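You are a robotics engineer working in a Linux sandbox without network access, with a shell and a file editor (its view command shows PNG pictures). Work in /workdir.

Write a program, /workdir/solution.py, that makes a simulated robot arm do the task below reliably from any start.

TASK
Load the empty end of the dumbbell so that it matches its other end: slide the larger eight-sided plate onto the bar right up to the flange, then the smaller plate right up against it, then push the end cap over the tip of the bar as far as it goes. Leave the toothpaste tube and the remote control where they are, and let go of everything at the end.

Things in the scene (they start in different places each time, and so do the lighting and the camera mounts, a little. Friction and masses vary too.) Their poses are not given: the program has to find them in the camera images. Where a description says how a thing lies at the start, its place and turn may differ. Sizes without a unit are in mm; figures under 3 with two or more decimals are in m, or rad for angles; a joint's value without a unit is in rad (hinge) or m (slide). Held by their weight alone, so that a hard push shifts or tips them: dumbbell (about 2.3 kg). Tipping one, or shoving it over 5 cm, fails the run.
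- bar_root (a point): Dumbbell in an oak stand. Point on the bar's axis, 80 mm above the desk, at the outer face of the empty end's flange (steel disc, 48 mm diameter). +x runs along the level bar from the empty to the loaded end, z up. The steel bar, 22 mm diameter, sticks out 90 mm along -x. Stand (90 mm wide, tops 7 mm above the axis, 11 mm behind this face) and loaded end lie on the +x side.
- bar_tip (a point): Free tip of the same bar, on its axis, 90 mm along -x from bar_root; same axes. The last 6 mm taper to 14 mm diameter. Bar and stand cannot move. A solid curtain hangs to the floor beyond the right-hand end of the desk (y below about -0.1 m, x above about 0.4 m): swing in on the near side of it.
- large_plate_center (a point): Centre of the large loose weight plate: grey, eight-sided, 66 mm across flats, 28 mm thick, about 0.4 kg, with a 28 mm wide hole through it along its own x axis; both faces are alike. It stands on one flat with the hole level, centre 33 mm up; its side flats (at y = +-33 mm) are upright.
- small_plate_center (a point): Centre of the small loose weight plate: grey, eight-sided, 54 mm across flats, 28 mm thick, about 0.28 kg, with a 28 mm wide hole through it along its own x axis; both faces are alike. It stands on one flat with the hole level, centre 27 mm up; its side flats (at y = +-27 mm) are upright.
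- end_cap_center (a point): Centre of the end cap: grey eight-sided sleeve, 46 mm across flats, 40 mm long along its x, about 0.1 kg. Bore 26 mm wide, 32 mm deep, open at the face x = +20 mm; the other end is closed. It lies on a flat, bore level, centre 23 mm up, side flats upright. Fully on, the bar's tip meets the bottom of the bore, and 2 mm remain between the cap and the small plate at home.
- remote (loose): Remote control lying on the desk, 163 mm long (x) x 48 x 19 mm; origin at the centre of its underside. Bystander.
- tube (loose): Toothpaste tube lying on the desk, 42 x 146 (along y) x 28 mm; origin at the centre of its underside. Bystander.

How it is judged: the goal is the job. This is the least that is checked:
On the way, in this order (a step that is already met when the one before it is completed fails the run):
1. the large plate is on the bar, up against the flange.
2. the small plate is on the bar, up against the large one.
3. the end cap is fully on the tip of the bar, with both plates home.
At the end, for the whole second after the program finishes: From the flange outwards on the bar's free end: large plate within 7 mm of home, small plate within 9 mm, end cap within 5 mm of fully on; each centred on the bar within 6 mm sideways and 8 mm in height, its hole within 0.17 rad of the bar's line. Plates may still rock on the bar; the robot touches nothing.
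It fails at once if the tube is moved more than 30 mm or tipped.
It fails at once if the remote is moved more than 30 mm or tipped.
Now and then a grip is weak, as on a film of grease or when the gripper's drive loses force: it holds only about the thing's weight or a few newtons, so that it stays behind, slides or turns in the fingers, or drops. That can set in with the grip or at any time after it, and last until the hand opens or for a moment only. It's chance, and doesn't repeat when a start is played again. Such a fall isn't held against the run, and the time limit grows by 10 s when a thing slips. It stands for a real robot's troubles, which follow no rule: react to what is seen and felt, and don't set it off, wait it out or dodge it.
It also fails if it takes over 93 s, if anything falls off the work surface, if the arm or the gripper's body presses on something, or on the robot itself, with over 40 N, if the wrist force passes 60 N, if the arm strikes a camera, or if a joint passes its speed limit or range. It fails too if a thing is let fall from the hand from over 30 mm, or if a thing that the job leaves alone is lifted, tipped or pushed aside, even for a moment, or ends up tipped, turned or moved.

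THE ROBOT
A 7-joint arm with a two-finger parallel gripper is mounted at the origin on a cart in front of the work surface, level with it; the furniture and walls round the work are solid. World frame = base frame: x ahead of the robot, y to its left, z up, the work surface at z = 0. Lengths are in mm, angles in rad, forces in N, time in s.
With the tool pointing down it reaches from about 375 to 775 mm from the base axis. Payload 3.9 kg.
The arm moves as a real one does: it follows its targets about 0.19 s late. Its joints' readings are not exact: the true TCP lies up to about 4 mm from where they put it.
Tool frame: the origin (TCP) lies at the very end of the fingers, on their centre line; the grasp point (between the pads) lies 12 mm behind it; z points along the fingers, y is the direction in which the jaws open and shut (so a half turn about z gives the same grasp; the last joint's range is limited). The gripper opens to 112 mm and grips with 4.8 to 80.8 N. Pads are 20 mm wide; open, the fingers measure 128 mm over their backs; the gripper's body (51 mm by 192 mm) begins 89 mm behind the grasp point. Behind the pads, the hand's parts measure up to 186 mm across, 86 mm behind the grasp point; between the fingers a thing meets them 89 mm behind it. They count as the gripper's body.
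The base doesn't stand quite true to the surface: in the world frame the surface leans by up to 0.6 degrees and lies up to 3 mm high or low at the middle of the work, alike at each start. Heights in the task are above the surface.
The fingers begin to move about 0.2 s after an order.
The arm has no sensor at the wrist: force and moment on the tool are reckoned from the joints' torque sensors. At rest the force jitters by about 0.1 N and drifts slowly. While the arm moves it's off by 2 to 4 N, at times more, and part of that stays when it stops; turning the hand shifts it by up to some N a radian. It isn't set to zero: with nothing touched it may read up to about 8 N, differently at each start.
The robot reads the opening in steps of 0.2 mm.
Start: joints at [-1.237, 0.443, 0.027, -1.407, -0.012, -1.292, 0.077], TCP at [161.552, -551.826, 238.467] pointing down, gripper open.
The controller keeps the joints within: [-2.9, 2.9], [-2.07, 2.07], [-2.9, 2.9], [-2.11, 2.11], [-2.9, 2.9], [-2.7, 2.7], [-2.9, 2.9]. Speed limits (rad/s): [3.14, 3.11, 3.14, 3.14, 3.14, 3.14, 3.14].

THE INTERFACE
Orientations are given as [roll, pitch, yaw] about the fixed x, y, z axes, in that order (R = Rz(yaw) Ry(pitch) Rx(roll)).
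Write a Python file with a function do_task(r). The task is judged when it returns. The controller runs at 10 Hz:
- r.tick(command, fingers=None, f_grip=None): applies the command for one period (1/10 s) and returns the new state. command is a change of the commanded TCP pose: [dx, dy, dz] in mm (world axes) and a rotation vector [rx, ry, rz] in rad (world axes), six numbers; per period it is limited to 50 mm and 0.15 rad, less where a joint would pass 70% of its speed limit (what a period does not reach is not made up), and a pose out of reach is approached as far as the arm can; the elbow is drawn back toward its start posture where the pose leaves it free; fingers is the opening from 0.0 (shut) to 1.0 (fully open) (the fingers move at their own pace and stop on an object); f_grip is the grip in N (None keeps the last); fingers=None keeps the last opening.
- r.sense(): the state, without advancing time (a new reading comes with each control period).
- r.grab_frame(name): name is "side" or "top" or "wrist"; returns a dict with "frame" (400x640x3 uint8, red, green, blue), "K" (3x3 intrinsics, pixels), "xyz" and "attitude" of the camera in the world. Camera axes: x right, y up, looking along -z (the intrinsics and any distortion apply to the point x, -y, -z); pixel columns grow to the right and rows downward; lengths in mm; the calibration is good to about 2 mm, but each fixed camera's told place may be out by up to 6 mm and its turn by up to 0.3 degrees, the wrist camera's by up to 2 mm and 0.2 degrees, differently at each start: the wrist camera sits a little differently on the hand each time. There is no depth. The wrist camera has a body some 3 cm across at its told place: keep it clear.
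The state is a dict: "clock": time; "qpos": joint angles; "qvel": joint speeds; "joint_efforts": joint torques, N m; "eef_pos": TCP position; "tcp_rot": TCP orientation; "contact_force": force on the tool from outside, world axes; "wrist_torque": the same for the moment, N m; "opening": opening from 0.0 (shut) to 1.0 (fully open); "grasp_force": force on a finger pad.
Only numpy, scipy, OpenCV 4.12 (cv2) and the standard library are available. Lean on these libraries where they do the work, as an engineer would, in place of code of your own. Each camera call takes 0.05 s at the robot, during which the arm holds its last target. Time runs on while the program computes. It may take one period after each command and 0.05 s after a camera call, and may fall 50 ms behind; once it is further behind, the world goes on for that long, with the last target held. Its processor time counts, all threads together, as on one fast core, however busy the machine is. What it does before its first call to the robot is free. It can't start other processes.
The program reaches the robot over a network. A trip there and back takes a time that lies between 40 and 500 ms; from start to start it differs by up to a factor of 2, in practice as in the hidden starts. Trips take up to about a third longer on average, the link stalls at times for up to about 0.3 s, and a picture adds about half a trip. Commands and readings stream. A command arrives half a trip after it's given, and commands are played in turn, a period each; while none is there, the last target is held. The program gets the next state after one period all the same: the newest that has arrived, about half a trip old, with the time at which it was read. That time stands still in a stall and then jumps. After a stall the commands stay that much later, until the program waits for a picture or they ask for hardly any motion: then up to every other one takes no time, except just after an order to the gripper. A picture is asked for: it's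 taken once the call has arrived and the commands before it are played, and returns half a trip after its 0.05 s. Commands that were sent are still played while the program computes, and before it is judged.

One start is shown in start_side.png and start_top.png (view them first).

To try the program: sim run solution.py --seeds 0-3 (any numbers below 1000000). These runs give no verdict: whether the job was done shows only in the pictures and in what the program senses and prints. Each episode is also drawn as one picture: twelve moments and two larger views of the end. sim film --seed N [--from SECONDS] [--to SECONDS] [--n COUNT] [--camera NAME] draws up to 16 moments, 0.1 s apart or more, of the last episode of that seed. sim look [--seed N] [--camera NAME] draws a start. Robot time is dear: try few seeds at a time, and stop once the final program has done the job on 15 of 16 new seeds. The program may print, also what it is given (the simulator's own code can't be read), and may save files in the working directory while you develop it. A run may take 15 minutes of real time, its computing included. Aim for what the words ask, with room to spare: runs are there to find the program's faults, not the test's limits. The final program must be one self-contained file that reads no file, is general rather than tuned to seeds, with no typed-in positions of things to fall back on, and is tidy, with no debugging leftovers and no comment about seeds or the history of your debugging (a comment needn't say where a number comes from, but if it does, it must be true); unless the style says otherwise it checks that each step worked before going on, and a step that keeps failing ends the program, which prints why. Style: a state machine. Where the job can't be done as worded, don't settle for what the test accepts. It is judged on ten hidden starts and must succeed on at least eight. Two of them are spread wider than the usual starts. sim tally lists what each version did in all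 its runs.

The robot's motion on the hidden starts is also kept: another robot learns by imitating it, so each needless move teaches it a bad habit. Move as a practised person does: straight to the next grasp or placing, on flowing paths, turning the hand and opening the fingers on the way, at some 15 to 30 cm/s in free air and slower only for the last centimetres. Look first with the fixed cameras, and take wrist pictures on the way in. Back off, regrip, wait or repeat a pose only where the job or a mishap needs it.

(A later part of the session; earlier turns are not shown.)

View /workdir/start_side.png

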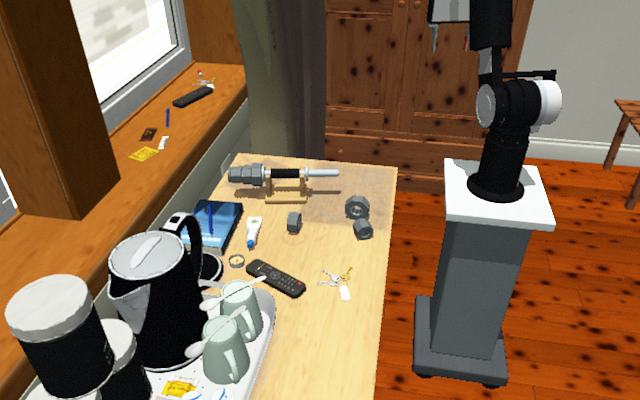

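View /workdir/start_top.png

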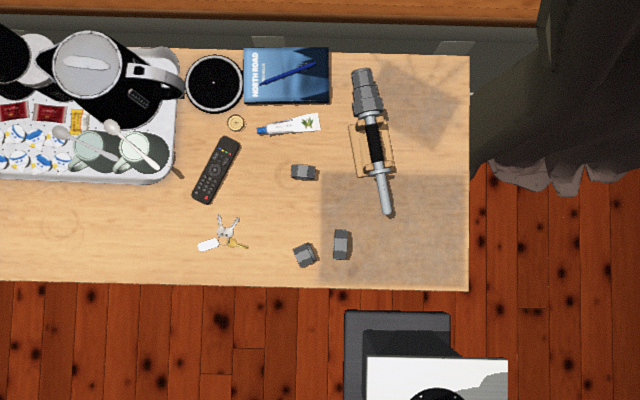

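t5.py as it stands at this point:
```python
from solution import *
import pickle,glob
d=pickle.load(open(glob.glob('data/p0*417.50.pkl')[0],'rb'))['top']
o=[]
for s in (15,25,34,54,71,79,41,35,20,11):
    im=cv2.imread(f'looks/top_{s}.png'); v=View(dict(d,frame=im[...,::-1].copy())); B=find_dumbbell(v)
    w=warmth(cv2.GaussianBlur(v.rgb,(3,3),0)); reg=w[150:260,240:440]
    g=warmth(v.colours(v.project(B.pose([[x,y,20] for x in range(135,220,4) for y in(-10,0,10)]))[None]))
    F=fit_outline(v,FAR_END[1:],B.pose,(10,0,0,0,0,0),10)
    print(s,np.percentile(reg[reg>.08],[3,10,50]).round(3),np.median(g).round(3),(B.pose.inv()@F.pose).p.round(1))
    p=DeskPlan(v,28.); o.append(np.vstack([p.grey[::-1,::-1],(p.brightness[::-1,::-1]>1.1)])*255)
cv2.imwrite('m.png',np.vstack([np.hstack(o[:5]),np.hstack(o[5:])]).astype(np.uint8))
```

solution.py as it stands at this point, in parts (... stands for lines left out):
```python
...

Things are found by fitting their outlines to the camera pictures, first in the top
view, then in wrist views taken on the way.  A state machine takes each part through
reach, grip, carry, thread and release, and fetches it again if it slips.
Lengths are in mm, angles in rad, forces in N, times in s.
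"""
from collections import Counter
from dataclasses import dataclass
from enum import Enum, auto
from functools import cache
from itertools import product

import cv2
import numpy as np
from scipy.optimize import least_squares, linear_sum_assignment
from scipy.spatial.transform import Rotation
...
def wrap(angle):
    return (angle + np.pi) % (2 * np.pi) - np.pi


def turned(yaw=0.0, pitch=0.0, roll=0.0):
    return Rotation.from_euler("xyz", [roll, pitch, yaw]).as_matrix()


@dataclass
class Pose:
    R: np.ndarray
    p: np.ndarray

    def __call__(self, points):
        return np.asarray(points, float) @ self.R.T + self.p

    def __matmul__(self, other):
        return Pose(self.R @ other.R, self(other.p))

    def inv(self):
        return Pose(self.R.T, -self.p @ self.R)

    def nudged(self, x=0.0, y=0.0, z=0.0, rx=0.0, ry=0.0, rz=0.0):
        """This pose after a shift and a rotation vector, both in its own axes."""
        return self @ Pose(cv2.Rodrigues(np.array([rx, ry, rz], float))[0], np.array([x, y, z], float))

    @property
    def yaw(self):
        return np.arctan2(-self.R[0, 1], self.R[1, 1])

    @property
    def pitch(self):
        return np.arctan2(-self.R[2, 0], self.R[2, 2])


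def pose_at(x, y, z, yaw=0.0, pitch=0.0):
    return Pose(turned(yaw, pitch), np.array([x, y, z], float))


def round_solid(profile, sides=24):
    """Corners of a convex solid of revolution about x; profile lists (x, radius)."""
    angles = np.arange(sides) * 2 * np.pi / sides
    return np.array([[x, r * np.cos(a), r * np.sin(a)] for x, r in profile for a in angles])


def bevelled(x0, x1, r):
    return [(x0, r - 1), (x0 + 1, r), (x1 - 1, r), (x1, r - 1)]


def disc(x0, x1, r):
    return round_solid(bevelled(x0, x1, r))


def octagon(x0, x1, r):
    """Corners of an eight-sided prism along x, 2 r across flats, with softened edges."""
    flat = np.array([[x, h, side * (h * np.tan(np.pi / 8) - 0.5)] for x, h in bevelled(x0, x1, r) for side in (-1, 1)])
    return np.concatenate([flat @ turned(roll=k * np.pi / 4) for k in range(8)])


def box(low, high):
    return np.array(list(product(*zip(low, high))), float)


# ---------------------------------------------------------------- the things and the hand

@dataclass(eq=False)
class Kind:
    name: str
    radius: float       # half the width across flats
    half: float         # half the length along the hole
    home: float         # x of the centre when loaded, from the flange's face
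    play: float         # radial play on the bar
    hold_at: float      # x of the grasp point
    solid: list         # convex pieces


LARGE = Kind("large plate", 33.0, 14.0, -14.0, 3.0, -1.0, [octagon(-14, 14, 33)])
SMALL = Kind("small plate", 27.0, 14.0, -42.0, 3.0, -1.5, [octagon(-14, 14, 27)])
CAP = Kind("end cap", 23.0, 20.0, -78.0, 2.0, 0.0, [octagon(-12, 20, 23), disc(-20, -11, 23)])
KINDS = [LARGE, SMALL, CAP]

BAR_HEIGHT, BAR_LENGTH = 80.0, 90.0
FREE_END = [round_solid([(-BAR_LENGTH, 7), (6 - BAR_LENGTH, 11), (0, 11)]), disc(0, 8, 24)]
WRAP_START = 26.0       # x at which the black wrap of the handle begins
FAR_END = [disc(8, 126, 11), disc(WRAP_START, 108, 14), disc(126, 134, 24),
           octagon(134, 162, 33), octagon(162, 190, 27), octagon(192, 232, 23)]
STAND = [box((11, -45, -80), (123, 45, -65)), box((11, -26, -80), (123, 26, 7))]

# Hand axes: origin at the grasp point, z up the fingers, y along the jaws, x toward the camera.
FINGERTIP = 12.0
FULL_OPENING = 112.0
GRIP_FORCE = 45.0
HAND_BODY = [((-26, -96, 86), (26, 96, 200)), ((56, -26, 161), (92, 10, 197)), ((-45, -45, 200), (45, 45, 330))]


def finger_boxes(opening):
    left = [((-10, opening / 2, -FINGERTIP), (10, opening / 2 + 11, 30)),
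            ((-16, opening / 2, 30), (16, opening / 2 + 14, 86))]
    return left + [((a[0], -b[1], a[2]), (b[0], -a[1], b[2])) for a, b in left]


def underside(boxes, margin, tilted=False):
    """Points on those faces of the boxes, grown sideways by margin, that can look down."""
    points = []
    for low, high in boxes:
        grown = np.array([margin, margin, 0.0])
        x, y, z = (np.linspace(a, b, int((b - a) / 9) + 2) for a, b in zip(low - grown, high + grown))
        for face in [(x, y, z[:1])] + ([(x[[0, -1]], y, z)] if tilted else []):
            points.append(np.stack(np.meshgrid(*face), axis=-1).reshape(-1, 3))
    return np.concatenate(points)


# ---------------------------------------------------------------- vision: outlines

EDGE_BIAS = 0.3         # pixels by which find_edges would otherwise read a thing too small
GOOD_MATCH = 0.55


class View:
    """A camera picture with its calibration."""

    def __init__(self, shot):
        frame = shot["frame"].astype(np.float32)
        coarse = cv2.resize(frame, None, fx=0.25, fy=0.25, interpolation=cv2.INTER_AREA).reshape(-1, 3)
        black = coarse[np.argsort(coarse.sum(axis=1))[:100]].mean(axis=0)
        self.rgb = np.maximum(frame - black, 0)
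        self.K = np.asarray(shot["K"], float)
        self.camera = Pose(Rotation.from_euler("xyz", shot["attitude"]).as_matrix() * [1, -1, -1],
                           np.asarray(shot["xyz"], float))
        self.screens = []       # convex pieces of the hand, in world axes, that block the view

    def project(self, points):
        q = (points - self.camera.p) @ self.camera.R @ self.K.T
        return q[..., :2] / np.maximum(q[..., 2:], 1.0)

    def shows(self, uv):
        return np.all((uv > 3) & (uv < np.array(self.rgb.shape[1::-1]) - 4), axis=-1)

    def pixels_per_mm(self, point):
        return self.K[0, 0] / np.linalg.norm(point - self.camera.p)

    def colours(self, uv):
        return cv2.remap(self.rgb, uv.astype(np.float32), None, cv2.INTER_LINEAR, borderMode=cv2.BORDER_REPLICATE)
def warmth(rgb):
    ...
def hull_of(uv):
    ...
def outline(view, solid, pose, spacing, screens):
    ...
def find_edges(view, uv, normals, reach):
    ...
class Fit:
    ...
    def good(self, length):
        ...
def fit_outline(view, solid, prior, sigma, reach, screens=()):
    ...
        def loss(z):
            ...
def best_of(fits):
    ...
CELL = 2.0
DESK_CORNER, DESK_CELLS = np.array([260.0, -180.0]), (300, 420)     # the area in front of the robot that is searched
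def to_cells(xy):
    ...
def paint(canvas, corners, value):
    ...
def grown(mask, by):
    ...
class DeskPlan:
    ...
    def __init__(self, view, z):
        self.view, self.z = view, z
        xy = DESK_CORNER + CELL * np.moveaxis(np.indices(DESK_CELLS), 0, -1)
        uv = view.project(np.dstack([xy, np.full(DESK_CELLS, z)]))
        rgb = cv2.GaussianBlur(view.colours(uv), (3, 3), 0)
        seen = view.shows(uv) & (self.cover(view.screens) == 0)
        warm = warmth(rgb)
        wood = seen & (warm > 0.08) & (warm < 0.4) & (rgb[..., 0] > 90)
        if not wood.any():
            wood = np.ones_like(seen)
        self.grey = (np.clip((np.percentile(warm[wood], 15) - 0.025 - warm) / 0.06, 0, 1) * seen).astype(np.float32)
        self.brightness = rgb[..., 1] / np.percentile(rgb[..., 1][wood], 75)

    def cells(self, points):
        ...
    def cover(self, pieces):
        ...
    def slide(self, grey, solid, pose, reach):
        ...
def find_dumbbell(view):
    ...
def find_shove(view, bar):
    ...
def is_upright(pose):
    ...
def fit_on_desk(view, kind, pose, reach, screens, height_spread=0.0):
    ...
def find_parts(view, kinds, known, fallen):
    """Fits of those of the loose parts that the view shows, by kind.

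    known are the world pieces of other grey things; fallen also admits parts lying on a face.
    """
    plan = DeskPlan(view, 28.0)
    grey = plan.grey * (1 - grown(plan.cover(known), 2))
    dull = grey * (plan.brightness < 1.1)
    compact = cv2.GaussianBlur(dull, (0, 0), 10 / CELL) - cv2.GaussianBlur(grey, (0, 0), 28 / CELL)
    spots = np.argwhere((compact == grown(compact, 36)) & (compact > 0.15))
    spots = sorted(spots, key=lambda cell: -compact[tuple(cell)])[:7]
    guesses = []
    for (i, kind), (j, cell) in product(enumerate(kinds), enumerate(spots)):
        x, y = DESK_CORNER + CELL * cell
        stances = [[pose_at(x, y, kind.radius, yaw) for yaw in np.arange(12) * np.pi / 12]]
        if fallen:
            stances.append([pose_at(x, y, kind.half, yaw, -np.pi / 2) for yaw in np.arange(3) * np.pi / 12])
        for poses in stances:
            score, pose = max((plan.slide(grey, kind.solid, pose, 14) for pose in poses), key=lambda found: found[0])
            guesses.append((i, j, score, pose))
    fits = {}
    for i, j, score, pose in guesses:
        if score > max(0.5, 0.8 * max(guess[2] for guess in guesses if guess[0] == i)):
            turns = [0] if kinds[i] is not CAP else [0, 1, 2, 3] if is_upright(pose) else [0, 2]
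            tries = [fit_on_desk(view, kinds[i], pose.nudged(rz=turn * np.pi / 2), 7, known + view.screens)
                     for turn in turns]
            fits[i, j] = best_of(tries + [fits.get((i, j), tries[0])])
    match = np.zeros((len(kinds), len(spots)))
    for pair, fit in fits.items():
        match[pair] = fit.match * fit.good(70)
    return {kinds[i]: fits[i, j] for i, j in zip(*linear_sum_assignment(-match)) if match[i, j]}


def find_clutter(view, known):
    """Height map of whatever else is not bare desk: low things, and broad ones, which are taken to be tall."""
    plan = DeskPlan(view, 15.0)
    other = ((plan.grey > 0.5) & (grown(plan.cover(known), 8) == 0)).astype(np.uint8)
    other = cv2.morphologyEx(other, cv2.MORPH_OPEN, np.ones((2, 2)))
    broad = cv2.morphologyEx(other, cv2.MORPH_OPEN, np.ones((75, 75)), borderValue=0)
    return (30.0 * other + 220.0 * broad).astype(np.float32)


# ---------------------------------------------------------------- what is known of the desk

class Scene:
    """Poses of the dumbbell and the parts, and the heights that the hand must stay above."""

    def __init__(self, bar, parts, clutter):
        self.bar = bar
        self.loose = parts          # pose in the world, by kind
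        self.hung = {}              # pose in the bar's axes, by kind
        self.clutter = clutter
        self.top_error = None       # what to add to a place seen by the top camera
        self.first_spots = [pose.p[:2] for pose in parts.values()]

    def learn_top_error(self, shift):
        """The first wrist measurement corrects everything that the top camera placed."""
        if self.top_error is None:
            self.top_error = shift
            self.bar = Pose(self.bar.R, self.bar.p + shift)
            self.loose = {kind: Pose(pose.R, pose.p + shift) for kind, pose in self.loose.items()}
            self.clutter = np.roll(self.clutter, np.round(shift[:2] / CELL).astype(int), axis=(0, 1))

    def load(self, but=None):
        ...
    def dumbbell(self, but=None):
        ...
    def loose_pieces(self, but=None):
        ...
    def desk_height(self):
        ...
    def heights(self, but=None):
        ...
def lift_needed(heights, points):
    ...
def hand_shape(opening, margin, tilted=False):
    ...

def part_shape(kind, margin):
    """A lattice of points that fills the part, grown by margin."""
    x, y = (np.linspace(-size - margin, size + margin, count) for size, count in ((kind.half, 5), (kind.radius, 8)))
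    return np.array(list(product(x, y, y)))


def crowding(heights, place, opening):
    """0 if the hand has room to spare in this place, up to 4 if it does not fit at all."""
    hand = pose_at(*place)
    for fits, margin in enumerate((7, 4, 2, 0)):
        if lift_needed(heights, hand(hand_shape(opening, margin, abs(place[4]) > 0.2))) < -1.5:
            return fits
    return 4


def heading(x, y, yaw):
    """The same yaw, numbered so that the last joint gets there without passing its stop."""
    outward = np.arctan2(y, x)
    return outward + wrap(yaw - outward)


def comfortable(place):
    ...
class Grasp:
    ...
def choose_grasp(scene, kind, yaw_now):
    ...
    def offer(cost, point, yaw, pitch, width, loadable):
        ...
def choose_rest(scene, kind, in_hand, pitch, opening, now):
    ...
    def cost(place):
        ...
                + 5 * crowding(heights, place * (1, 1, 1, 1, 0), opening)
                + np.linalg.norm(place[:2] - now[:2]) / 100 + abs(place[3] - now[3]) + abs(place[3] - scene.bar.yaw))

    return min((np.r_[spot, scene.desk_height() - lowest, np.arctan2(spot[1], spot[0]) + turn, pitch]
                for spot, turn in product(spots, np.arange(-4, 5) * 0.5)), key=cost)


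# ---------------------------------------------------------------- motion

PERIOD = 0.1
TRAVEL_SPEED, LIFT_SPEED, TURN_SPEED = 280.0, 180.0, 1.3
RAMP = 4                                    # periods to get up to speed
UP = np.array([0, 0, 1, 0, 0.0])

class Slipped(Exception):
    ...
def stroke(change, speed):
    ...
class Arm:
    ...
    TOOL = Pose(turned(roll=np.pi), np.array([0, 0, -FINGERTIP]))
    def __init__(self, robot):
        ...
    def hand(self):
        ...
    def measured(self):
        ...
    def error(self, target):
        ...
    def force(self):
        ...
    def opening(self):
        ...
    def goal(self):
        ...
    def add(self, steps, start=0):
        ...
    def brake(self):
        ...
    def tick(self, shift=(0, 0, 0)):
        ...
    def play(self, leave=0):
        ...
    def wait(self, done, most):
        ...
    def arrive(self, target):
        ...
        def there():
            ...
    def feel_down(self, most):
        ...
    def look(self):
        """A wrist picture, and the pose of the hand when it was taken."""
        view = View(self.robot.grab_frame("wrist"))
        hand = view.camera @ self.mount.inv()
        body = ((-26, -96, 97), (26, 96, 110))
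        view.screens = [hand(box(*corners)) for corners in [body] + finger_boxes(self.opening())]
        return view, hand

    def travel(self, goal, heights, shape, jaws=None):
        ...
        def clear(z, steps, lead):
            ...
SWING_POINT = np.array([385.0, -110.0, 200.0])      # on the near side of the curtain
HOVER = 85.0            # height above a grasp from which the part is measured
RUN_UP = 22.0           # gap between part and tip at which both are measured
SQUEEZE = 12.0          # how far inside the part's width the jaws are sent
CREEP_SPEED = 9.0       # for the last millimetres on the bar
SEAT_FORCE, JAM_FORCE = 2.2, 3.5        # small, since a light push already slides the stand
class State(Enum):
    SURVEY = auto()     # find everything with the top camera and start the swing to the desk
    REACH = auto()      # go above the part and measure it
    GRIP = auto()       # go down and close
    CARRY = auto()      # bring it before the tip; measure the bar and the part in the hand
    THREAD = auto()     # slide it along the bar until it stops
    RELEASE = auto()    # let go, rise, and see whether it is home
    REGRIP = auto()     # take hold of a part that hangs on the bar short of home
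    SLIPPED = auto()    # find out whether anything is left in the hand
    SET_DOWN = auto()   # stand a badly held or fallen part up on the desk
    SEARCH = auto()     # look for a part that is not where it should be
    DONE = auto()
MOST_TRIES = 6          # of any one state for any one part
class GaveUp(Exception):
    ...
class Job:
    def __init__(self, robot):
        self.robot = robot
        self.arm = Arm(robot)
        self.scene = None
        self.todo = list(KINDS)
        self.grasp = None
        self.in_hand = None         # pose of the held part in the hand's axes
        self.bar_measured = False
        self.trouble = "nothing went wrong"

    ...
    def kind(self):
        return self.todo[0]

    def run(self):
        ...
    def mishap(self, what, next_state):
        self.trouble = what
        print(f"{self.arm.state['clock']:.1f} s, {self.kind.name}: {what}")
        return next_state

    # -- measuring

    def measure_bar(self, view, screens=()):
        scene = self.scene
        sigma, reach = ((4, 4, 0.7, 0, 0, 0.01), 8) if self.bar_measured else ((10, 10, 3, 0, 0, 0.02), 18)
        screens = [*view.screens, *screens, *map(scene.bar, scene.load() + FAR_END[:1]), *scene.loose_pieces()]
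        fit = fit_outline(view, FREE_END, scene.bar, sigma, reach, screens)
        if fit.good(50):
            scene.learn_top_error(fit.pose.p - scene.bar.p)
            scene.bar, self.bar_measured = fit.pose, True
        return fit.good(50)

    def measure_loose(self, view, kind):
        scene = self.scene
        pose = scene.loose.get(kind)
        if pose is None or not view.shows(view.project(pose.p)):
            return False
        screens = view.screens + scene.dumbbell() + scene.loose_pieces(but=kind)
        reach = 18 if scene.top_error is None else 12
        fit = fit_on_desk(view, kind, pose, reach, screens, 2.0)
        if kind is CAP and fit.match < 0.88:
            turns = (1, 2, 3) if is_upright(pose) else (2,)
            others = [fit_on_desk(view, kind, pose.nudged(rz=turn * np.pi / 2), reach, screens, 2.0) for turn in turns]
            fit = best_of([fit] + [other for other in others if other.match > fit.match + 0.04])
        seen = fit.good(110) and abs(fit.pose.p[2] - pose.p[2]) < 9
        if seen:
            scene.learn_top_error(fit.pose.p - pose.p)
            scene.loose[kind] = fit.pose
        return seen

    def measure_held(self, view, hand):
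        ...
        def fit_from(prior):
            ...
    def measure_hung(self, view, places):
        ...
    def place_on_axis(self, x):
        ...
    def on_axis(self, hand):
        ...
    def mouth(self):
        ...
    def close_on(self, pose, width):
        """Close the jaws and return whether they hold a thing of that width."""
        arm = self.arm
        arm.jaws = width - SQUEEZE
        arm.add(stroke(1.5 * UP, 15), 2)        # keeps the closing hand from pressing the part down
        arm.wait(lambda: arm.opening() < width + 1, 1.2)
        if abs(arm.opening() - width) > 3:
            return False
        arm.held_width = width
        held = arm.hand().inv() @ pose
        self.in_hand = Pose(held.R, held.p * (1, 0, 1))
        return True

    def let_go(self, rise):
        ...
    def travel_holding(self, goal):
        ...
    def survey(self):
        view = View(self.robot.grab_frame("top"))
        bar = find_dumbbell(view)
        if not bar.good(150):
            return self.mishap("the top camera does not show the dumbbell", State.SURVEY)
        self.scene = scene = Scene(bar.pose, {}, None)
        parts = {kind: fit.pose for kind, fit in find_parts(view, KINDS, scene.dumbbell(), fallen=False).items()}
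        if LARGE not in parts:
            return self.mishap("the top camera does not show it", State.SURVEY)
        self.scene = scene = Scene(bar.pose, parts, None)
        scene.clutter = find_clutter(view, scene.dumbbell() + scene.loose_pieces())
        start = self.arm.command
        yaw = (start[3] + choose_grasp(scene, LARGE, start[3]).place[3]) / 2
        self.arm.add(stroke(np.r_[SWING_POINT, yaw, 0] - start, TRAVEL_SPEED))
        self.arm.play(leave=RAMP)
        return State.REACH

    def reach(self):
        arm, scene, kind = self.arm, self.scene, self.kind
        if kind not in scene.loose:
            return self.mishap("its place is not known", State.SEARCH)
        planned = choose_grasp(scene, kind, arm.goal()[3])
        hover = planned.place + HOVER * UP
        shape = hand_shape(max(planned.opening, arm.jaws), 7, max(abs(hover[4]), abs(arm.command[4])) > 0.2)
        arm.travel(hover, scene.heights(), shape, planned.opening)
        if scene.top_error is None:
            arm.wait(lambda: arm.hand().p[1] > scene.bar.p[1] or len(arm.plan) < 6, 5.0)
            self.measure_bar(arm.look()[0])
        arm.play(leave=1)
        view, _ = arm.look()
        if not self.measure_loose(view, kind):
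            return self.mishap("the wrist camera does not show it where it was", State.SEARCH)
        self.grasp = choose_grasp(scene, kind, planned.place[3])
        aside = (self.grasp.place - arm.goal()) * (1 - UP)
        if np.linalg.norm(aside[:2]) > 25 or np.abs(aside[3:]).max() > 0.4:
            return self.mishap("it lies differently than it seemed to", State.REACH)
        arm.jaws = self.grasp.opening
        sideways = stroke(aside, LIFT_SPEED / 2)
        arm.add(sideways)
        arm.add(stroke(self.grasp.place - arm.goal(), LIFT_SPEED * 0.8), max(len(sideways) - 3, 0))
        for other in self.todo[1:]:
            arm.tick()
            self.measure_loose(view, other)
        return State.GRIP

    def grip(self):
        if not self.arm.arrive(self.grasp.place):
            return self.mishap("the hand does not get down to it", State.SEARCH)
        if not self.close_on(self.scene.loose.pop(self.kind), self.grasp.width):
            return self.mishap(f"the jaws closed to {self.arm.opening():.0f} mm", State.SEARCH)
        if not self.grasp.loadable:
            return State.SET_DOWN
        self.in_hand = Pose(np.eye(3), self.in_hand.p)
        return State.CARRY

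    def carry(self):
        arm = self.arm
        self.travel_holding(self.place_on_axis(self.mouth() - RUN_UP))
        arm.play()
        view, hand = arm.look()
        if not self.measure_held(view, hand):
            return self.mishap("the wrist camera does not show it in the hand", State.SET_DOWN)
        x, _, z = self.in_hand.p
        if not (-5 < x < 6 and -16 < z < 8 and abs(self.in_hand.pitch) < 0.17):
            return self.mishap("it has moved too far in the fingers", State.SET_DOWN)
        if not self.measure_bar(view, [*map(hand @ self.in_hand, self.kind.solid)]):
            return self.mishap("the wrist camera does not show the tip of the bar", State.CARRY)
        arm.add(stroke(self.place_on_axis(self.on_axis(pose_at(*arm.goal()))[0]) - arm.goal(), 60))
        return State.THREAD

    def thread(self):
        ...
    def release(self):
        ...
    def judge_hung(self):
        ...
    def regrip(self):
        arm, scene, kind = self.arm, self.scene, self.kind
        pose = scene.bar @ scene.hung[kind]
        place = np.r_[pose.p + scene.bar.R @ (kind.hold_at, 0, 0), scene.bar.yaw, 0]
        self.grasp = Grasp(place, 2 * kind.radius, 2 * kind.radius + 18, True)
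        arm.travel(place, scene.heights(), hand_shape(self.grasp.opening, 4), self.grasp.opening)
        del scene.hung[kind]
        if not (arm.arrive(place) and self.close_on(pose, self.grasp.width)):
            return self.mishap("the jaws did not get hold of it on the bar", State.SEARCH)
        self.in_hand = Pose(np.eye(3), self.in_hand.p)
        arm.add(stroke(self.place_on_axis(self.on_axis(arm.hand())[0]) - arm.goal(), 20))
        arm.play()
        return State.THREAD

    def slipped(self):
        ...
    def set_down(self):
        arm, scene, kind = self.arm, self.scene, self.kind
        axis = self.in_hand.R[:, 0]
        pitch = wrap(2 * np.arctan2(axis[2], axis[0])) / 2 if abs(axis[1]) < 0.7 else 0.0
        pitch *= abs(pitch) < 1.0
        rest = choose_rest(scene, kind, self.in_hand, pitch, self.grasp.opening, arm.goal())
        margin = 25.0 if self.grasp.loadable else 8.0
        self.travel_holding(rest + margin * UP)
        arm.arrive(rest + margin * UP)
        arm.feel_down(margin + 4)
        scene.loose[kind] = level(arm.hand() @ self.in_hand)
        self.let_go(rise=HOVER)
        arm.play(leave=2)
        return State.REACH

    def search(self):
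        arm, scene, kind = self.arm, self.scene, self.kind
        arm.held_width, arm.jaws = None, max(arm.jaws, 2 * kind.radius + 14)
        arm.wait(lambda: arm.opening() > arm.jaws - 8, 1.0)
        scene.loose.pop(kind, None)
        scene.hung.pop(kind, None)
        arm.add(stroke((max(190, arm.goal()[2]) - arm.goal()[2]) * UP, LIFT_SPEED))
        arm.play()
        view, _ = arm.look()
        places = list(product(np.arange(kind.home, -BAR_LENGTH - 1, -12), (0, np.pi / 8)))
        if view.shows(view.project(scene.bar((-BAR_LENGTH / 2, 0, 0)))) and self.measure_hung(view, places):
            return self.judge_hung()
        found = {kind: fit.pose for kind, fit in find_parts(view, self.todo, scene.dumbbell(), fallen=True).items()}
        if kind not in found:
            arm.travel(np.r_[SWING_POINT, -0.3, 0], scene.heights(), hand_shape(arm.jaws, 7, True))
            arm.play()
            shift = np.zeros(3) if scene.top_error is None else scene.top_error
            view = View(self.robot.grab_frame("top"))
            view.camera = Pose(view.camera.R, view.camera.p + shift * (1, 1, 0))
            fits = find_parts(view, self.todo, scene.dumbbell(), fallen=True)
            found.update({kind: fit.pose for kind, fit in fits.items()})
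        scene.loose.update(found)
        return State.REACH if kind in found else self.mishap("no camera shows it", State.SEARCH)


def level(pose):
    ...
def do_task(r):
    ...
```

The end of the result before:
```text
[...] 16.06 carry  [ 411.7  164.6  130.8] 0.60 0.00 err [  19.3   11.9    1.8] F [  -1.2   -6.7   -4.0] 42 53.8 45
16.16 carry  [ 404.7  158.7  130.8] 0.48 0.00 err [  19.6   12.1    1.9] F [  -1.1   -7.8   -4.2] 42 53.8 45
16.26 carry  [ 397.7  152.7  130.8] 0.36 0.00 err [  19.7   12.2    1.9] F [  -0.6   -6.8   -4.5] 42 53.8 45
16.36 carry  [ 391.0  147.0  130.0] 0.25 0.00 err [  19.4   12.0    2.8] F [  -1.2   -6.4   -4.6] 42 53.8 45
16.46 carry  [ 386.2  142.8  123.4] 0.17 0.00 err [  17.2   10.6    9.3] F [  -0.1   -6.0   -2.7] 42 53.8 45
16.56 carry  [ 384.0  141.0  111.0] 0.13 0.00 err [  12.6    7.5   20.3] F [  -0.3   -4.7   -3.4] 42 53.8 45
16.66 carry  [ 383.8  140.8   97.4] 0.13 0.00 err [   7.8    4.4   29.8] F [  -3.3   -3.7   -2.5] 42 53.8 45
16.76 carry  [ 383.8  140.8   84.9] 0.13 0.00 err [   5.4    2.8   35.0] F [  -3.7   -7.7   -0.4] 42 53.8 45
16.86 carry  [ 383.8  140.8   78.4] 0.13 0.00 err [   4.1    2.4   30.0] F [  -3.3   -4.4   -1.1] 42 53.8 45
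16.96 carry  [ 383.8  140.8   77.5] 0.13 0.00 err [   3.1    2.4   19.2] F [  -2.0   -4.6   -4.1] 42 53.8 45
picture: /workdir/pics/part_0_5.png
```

```bash
cd /workdir; python3 - <<'E'
s=open('solution.py').read()
def rep(a,b):
    global s
    assert s.count(a)==1,(s.count(a),a); s=s.replace(a,b)
def between(a,b,new):
    global s
    i=s.index(a); j=s.index(b,i); s=s[:i]+new+s[j:]
rep("body = ((-26, -96, 97), (26, 96, 110))","body = ((-26, -96, 90), (26, 96, 110))")
rep('''        self.brightness =''','''        self.wood = seen & (self.grey < 0.5) & (warm < 0.45)
        self.brightness =''')
between("def find_clutter(","# ---------------------------------------------------------------- what is known",'''def find_clutter(view, known):
    """Maps of the other things' heights, broad ones being taken as tall, and of where the desk is bare."""
    plan = DeskPlan(view, 15.0)
    ours = grown(plan.cover(known), 8) > 0
    other = cv2.morphologyEx(np.uint8((plan.grey > 0.5) & ~ours), cv2.MORPH_OPEN, np.ones((2, 2)))
    broad = cv2.morphologyEx(other, cv2.MORPH_OPEN, np.ones((75, 75)), borderValue=0)
    return np.float32(30 * other + 220 * broad), cv2.medianBlur(np.uint8(plan.wood | ours), 3)


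''')
between("class Scene:","    def learn_top_error",'''@dataclass
class Scene:
    """Poses of the dumbbell and the parts, and the heights that the hand must stay above."""

    bar: Pose
    loose: dict = field(default_factory=dict)       # pose in the world, by kind
    hung: dict = field(default_factory=dict)        # pose in the bar's axes, by kind
    clutter: np.ndarray = None
    bare: np.ndarray = None
    top_error: np.ndarray = None                    # what to add to a place seen by the top camera

''')
rep("import dataclass","import dataclass, field, replace")
rep('''            self.clutter = np.roll(self.clutter, np.round(shift[:2] / CELL).astype(int), axis=(0, 1))
''','''            move = np.c_[np.eye(2), np.round(shift[1::-1] / CELL)]
            self.clutter, self.bare = (cv2.warpAffine(m, move, DESK_CELLS[::-1]) for m in (self.clutter, self.bare))
''')
between("def crowding(","def heading(",'''CROWDING = {7: 0, 4: 3, 2: 10, 0: 30, -2: 100, -4: 150}       # cost, by the room that is left around the hand
TIGHT, BLOCKED = CROWDING[0], 300


def crowding(heights, place, opening):
    hand = pose_at(*place)
    for margin, cost in CROWDING.items():
        if lift_needed(heights, hand(hand_shape(opening, margin, abs(place[4]) > 0.2))) < -1.5:
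            return cost
    return BLOCKED


''')
between("@dataclass\nclass Grasp","# ---------------------------------------------------------------- motion",'''@dataclass
class Grasp:
    place: np.ndarray       # x, y, z, yaw, pitch of the hand
    width: float            # of the part between the jaws
    opening: float          # of the jaws on the way down
    loadable: bool          # otherwise it only serves to stand the part up in a better place
    cost: float = 0.0


def choose_grasp(scene, kind, yaw_now):
    """The grasp with the most room around the hand and the least turning."""
    pose, heights = scene.loose[kind], scene.heights(but=kind)
    options = []

    def offer(cost, point, yaw, pitch, width, loadable):
        place = np.r_[point, heading(*point[:2], yaw), pitch]
        cost += 0.5 * abs(place[3] - yaw_now) + 0.5 * abs(place[3] - scene.bar.yaw)
        if comfortable(place):
            options.extend(Grasp(place, width, width + 2 * gap, loadable, cost + 0.3 * (9 - gap)) for gap in (9, 6, 4))

    if is_upright(pose):
        for turn, higher, along in product([0] if kind is CAP else [0, np.pi], (0, 8), kind.holds):
            point = pose.nudged(rz=turn)((along, 0, higher - 1))
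            offer(0.2 * higher + 0.4 * abs(along - kind.holds[0]), point, pose.yaw + turn, 0, 2 * kind.radius, True)
        for turn, along in product((-np.pi / 2, np.pi / 2), (0, -10, 10)):
            point = pose((0, along, kind.radius / 2))
            offer(45 + 0.2 * abs(along), point, pose.yaw + turn, 0, 2 * kind.half, False)
    else:
        for turn, pitch in product(np.arange(8) * np.pi / 4, (-np.pi / 4, 0, np.pi / 4)):
            offer(0 if pitch else 20, pose.p + (0, 0, 20 - kind.half), pose.yaw + turn, pitch, 2 * kind.radius, False)
    best = replace(options[0], cost=np.inf)
    for grasp in sorted(options, key=lambda option: option.cost):
        if grasp.cost < best.cost:
            grasp.cost += crowding(heights, grasp.place, grasp.opening)
            best = min(best, grasp, key=lambda option: option.cost)
    return best


def in_the_way(scene, kind):
    """Whether a loose part would foul the ones loaded before it, or be hemmed in by them."""
    earlier = KINDS[:KINDS.index(kind)]
    x, y, z = scene.bar.inv()(scene.loose[kind](part_shape(kind, 0))).T
    depth = np.maximum.reduce([np.abs(y), -z, (np.abs(y) - z) / np.sqrt(2)])
    if np.any((x > -BAR_LENGTH - 50) & (x < 0) & (depth < LARGE.radius + 3)):
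        return True
    later = replace(scene, loose={kind: scene.loose[kind]}, hung={k: pose_at(k.home, 0, -k.play) for k in earlier})
    return choose_grasp(later, kind, 0).cost > choose_grasp(scene, kind, 0).cost + TIGHT / 2


def choose_rest(scene, kind, in_hand, pitch, opening, now):
    """Where the hand, with this pitch, puts the part down so that there is room to take it again."""
    heights = scene.heights(but=kind)
    free = scene.bare * (heights == 0)
    paint(free, to_cells(scene.bar(box((-BAR_LENGTH - 60, -40, 0), (0, 40, 0)))), 0)
    room = CELL * cv2.distanceTransform(np.pad(free, 1), cv2.DIST_L2, 3)[1:-1:15, 1:-1:15].ravel()
    spots = DESK_CORNER + CELL * np.indices(DESK_CELLS)[:, ::15, ::15].reshape(2, -1).T
    out_of_reach = (np.abs(np.linalg.norm(spots, axis=1) - 550) > 140) | (spots[:, 1] < 0)
    drawback = np.linalg.norm(spots - now[:2], axis=1) / 50 + np.maximum(62 - room, 0) ** 2 / 20 + 1e3 * out_of_reach
    lowest = (pose_at(0, 0, 0, 0, pitch) @ in_hand)(np.concatenate(kind.solid))[:, 2].min()
    options = []
    for i, turn in product(np.argsort(drawback)[:20], np.arange(-4, 5) * 0.5):
        place = np.r_[spots[i], scene.desk_height() - lowest, np.arctan2(*spots[i][::-1]) + turn, pitch]
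        options.append((drawback[i] + abs(place[3] - now[3]) + abs(place[3] - scene.bar.yaw), place))
    best_cost, best = np.inf, None
    for cost, place in sorted(options, key=lambda option: option[0]):
        if cost < best_cost:
            cost += crowding(heights, place, opening) if comfortable(place) else BLOCKED
            if cost < best_cost:
                best_cost, best = cost, place
    return best


''')
rep("    hold_at: float      # x of the grasp point","    holds: tuple        # x of the possible grasp points, the usual one first")
rep("3.0, -1.0, [oct","3.0, (-0.5, -4, -7), [oct"); rep("3.0, -1.5, [oct","3.0, (-1, -4, -7), [oct"); rep("2.0, 0.0, [oct","2.0, (1, -3, 6), [oct")
rep("scene.bar.R @ (kind.hold_at, 0, 0)","scene.bar.R @ (kind.holds[0], 0, 0)")
rep("arm.add(stroke(1.5 * UP, 15), 2)        # keeps","arm.add(stroke(2.5 * UP, 15))       # keeps")
rep("-5 < x < 6 and -16 < z < 8","kind.half + x > 10.5 and x < 13 and -16 < z < 8")
rep('''    def carry(self):
        arm = self.arm
''','''    def carry(self):
        arm, kind = self.arm, self.kind
''')
rep('''        self.todo = list(KINDS)
''','''        self.todo = list(KINDS)
        self.to_clear = []          # parts that must first be put somewhere else
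''')
rep("        return self.todo[0]\n","        return (self.to_clear + self.todo)[0]\n")
between("        self.scene = scene = Scene(bar.pose, {}, None)","        self.arm.add(stroke(np.r_[SWING_POINT",'''        self.scene = scene = Scene(bar.pose)
        scene.loose = find_parts(view, KINDS, scene.dumbbell(), fallen=False)
        if LARGE not in scene.loose:
            return self.mishap("the top camera does not show it", State.SURVEY)
        scene.clutter, scene.bare = find_clutter(view, scene.dumbbell() + scene.loose_pieces())
        self.to_clear = [kind for kind in (SMALL, CAP) if kind in scene.loose and in_the_way(scene, kind)]
        start = self.arm.command
        yaw = (start[3] + choose_grasp(scene, self.kind, start[3]).place[3]) / 2
''')
rep("return {kinds[i]: fits[i, j] for","return {kinds[i]: fits[i, j].pose for")
rep('"""Fits of those of the loose parts','"""Poses of those of the loose parts')
rep("found = {kind: fit.pose for kind, fit in find_parts(view, self.todo, scene.dumbbell(), fallen=True).items()}","found = find_parts(view, self.todo, scene.dumbbell(), fallen=True)")
rep('''            fits = find_parts(view, self.todo, scene.dumbbell(), fallen=True)
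            found.update({kind: fit.pose for kind, fit in fits.items()})
''','''            found = find_parts(view, self.todo, scene.dumbbell(), fallen=True) | found
''')
rep('''        for other in self.todo[1:]:
            arm.tick()
''','''        for other in [other for other in self.todo if other is not kind]:
            arm.tick()
''')
rep('''        aside = (self.grasp.place''','''        if self.grasp.cost >= BLOCKED:
            raise GaveUp(f"there is no room for the fingers around the {kind.name}")
        aside = (self.grasp.place''')
rep("        if not self.grasp.loadable:\n            return State.SET_DOWN","        if self.to_clear or not self.grasp.loadable:\n            return State.SET_DOWN")
rep('''        margin = 25.0 if self.grasp.loadable else 8.0
''','''        margin = 25.0 if self.grasp.loadable and not self.to_clear else 7.0     # a slipped part may hang lower
''')
rep('''        self.let_go(rise=HOVER)
        arm.play(leave=2)
''','''        self.let_go(rise=HOVER)
        arm.play(leave=2)
        self.to_clear = self.to_clear[1:]
''')
between("    def measure_bar(","    def measure_loose(",'''    def measure_bar(self, view, held=()):
        """Update the bar's pose; if it is not where it was, try places to which a knock may have turned it."""
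        def fit_from(prior, sigma, reach):
            screens = [*view.screens, *held, *map(prior, scene.load() + FAR_END[:1]), *scene.loose_pieces()]
            return fit_outline(view, FREE_END, prior, sigma, reach, screens)

        scene = self.scene
        if self.bar_measured:
            fit = fit_from(scene.bar, (4, 4, 0.7, 0, 0, 0.01), 8)
        else:
            fit = fit_from(scene.bar, (10, 10, 3, 0, 0, 0.02), 18)
        if held and fit.match < 0.85:
            priors = [scene.bar.nudged(x=x, y=y, rz=-y / 70) for x, y in product((0, 15), (-16, -8, 0, 8, 16))]
            fit = best_of(fit_from(prior, (10, 10, 0.7, 0, 0, 0.1), 12) for prior in priors)
            fit = fit_from(fit.pose, (4, 4, 0.3, 0, 0, 0.05), 4)
        if fit.good(50):
            scene.learn_top_error(fit.pose.p - scene.bar.p)
            scene.bar, self.bar_measured = fit.pose, True
        return fit.good(50)

''')
open('solution.py','w').write(s)
E
cat > t7.py <<'E'
from solution import *
import pickle,time,glob,sys
d=pickle.load(open(glob.glob('data/p0*417.50.pkl')[0],'rb'))['top']
for s in range(int(sys.argv[1]),int(sys.argv[2])):
    im=cv2.imread(f'looks/top_{s}.png'); v=View(dict(d,frame=im[...,::-1].copy()))
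    t0=time.time(); B=find_dumbbell(v); sc=Scene(B.pose); sc.loose=find_parts(v,KINDS,sc.dumbbell(),False)
    sc.clutter,sc.bare=find_clutter(v,sc.dumbbell()+sc.loose_pieces()); t1=time.time()
    if len(sc.loose)<3 or not B.good(150): print(s,'MISSING',B.match); continue
    way=[k.name for k in (SMALL,CAP) if in_the_way(sc,k)]; t2=time.time(); out=[]
    for k in (SMALL,CAP):
        if k.name in way:
            g=choose_grasp(sc,k,0); r=choose_rest(sc,k,pose_at(0,0,0),0,g.opening,g.place); out.append(f'clear {k.name} cost {g.cost:.0f} {g.loadable} {g.place.round(1)} -> {r.round(1)}'); sc.loose[k]=pose_at(*r)
    for k in KINDS:
        t3=time.time(); g=choose_grasp(sc,k,0); rel=pose_at(*g.place).inv()(sc.loose[k].p)
        if g.cost>5.5: out.append(f'{k.name} cost {g.cost:.0f} gap {(g.opening-g.width)/2} rel {rel.round()} {g.loadable} {time.time()-t3:.2f}s')
        del sc.loose[k]; sc.hung[k]=pose_at(k.home,0,-k.play)
    if out: print(s,f'{t1-t0:.2f} {t2-t1:.2f}',' | '.join(out))
E
for s in $(seq 80 199); do p=$(sim look --seed $s --camera top | sed 's/picture: //'); mv $p looks/top_$s.png; done; OMP_NUM_THREADS=1 python3 t7.py 0 200
```

```text
5 0.29 0.00 clear small plate cost 34 True [460.9 214.5  26.   -1.9   0. ] -> [470. 270.  27.  -1.   0.]
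20 0.22 0.02 small plate cost 17 gap 4.0 rel [ 4.  0. -7.] True 0.01s
36 0.26 0.01 large plate cost 46 gap 9.0 rel [  0.   0. -16.] False 0.01s
65 0.22 0.00 clear end cap cost 46 False [500.4 190.4  34.5  -1.3   0. ] -> [560.  270.   23.   -1.1   0. ]
143 0.28 0.00 clear small plate cost 49 False [460.6 182.6  40.5   1.6   0. ] -> [440.  240.   27.    0.5   0. ]
181 0.25 0.01 large plate cost 33 gap 4.0 rel [1. 0. 1.] True 0.01s
189 0.24 0.01 end cap cost 8 gap 9.0 rel [-6. -0.  1.] True 0.00s
191 0.23 0.01 end cap cost 6 gap 4.0 rel [3. 0. 1.] True 0.00s
```

```bash
cd /workdir; python3 - <<'E'
s=open('solution.py').read()
def rep(a,b):
    global s
    assert s.count(a)==1,(s.count(a),a); s=s.replace(a,b)
rep("(0, 8), kind.holds):","(0, 7, 0.4 * kind.radius), kind.holds):")
rep("        for turn, higher, along in product([0] if kind is CAP else [0, np.pi], ","        turns = [0] if kind is CAP else [0, np.pi]\n        for turn, higher, along in product(turns, ")
rep("kind.half + x > 10.5 and x < 13 and -16 < z < 8","10.5 - kind.half < x < 13 and -5 - 0.4 * kind.radius < z < 8")
open('solution.py','w').write(s)
import cv2,numpy as np
o=[cv2.resize(cv2.imread(f'looks/top_{i}.png')[50:280,230:480],None,fx=2,fy=2) for i in (20,36,65,143,181,189,191,5)]
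cv2.imwrite('m.png',np.vstack([np.hstack(o[:4]),np.hstack(o[4:])]))
E
cat solution.py devtail.py > dev.py; for s in 5 36 65 143; do sim run dev.py --seeds $s; done
```

View /workdir/m.png

```text
seed 5: ran (35.62 s, 0.29 s of it while the program computed)
  peaks (forces smoothed over 0.04 s; joint_speed as a share of its limit): {'wrist_N': 13.54, 'joint_speed': 0.38}
  printed:
    DONE 34.3
    log 393.75
seed 5 drawn, picture: /workdir/pics/film_15_5.png
1 run
seed 36: ran (29.83 s, 0.3 s of it while the program computed)
  peaks (forces smoothed over 0.04 s; joint_speed as a share of its limit): {'wrist_N': 14.96, 'joint_speed': 0.41}
  printed:
    DONE 28.5
    log 388.38
seed 36 drawn, picture: /workdir/pics/film_16_36.png
1 run
seed 65: ran (35.38 s, 0.28 s of it while the program computed)
  peaks (forces smoothed over 0.04 s; joint_speed as a share of its limit): {'wrist_N': 13.13, 'joint_speed': 0.44}
  printed:
    DONE 34.0
    log 416.39
seed 65 drawn, picture: /workdir/pics/film_17_65.png
1 run
seed 143: ran (36.37 s, 0.29 s of it while the program computed)
  peaks (forces smoothed over 0.04 s; joint_speed as a share of its limit): {'wrist_N': 22.09, 'joint_speed': 0.46}
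  printed:
    DONE 35.0
    log 425.87
seed 143 drawn, picture: /workdir/pics/film_18_143.png
1 run
```

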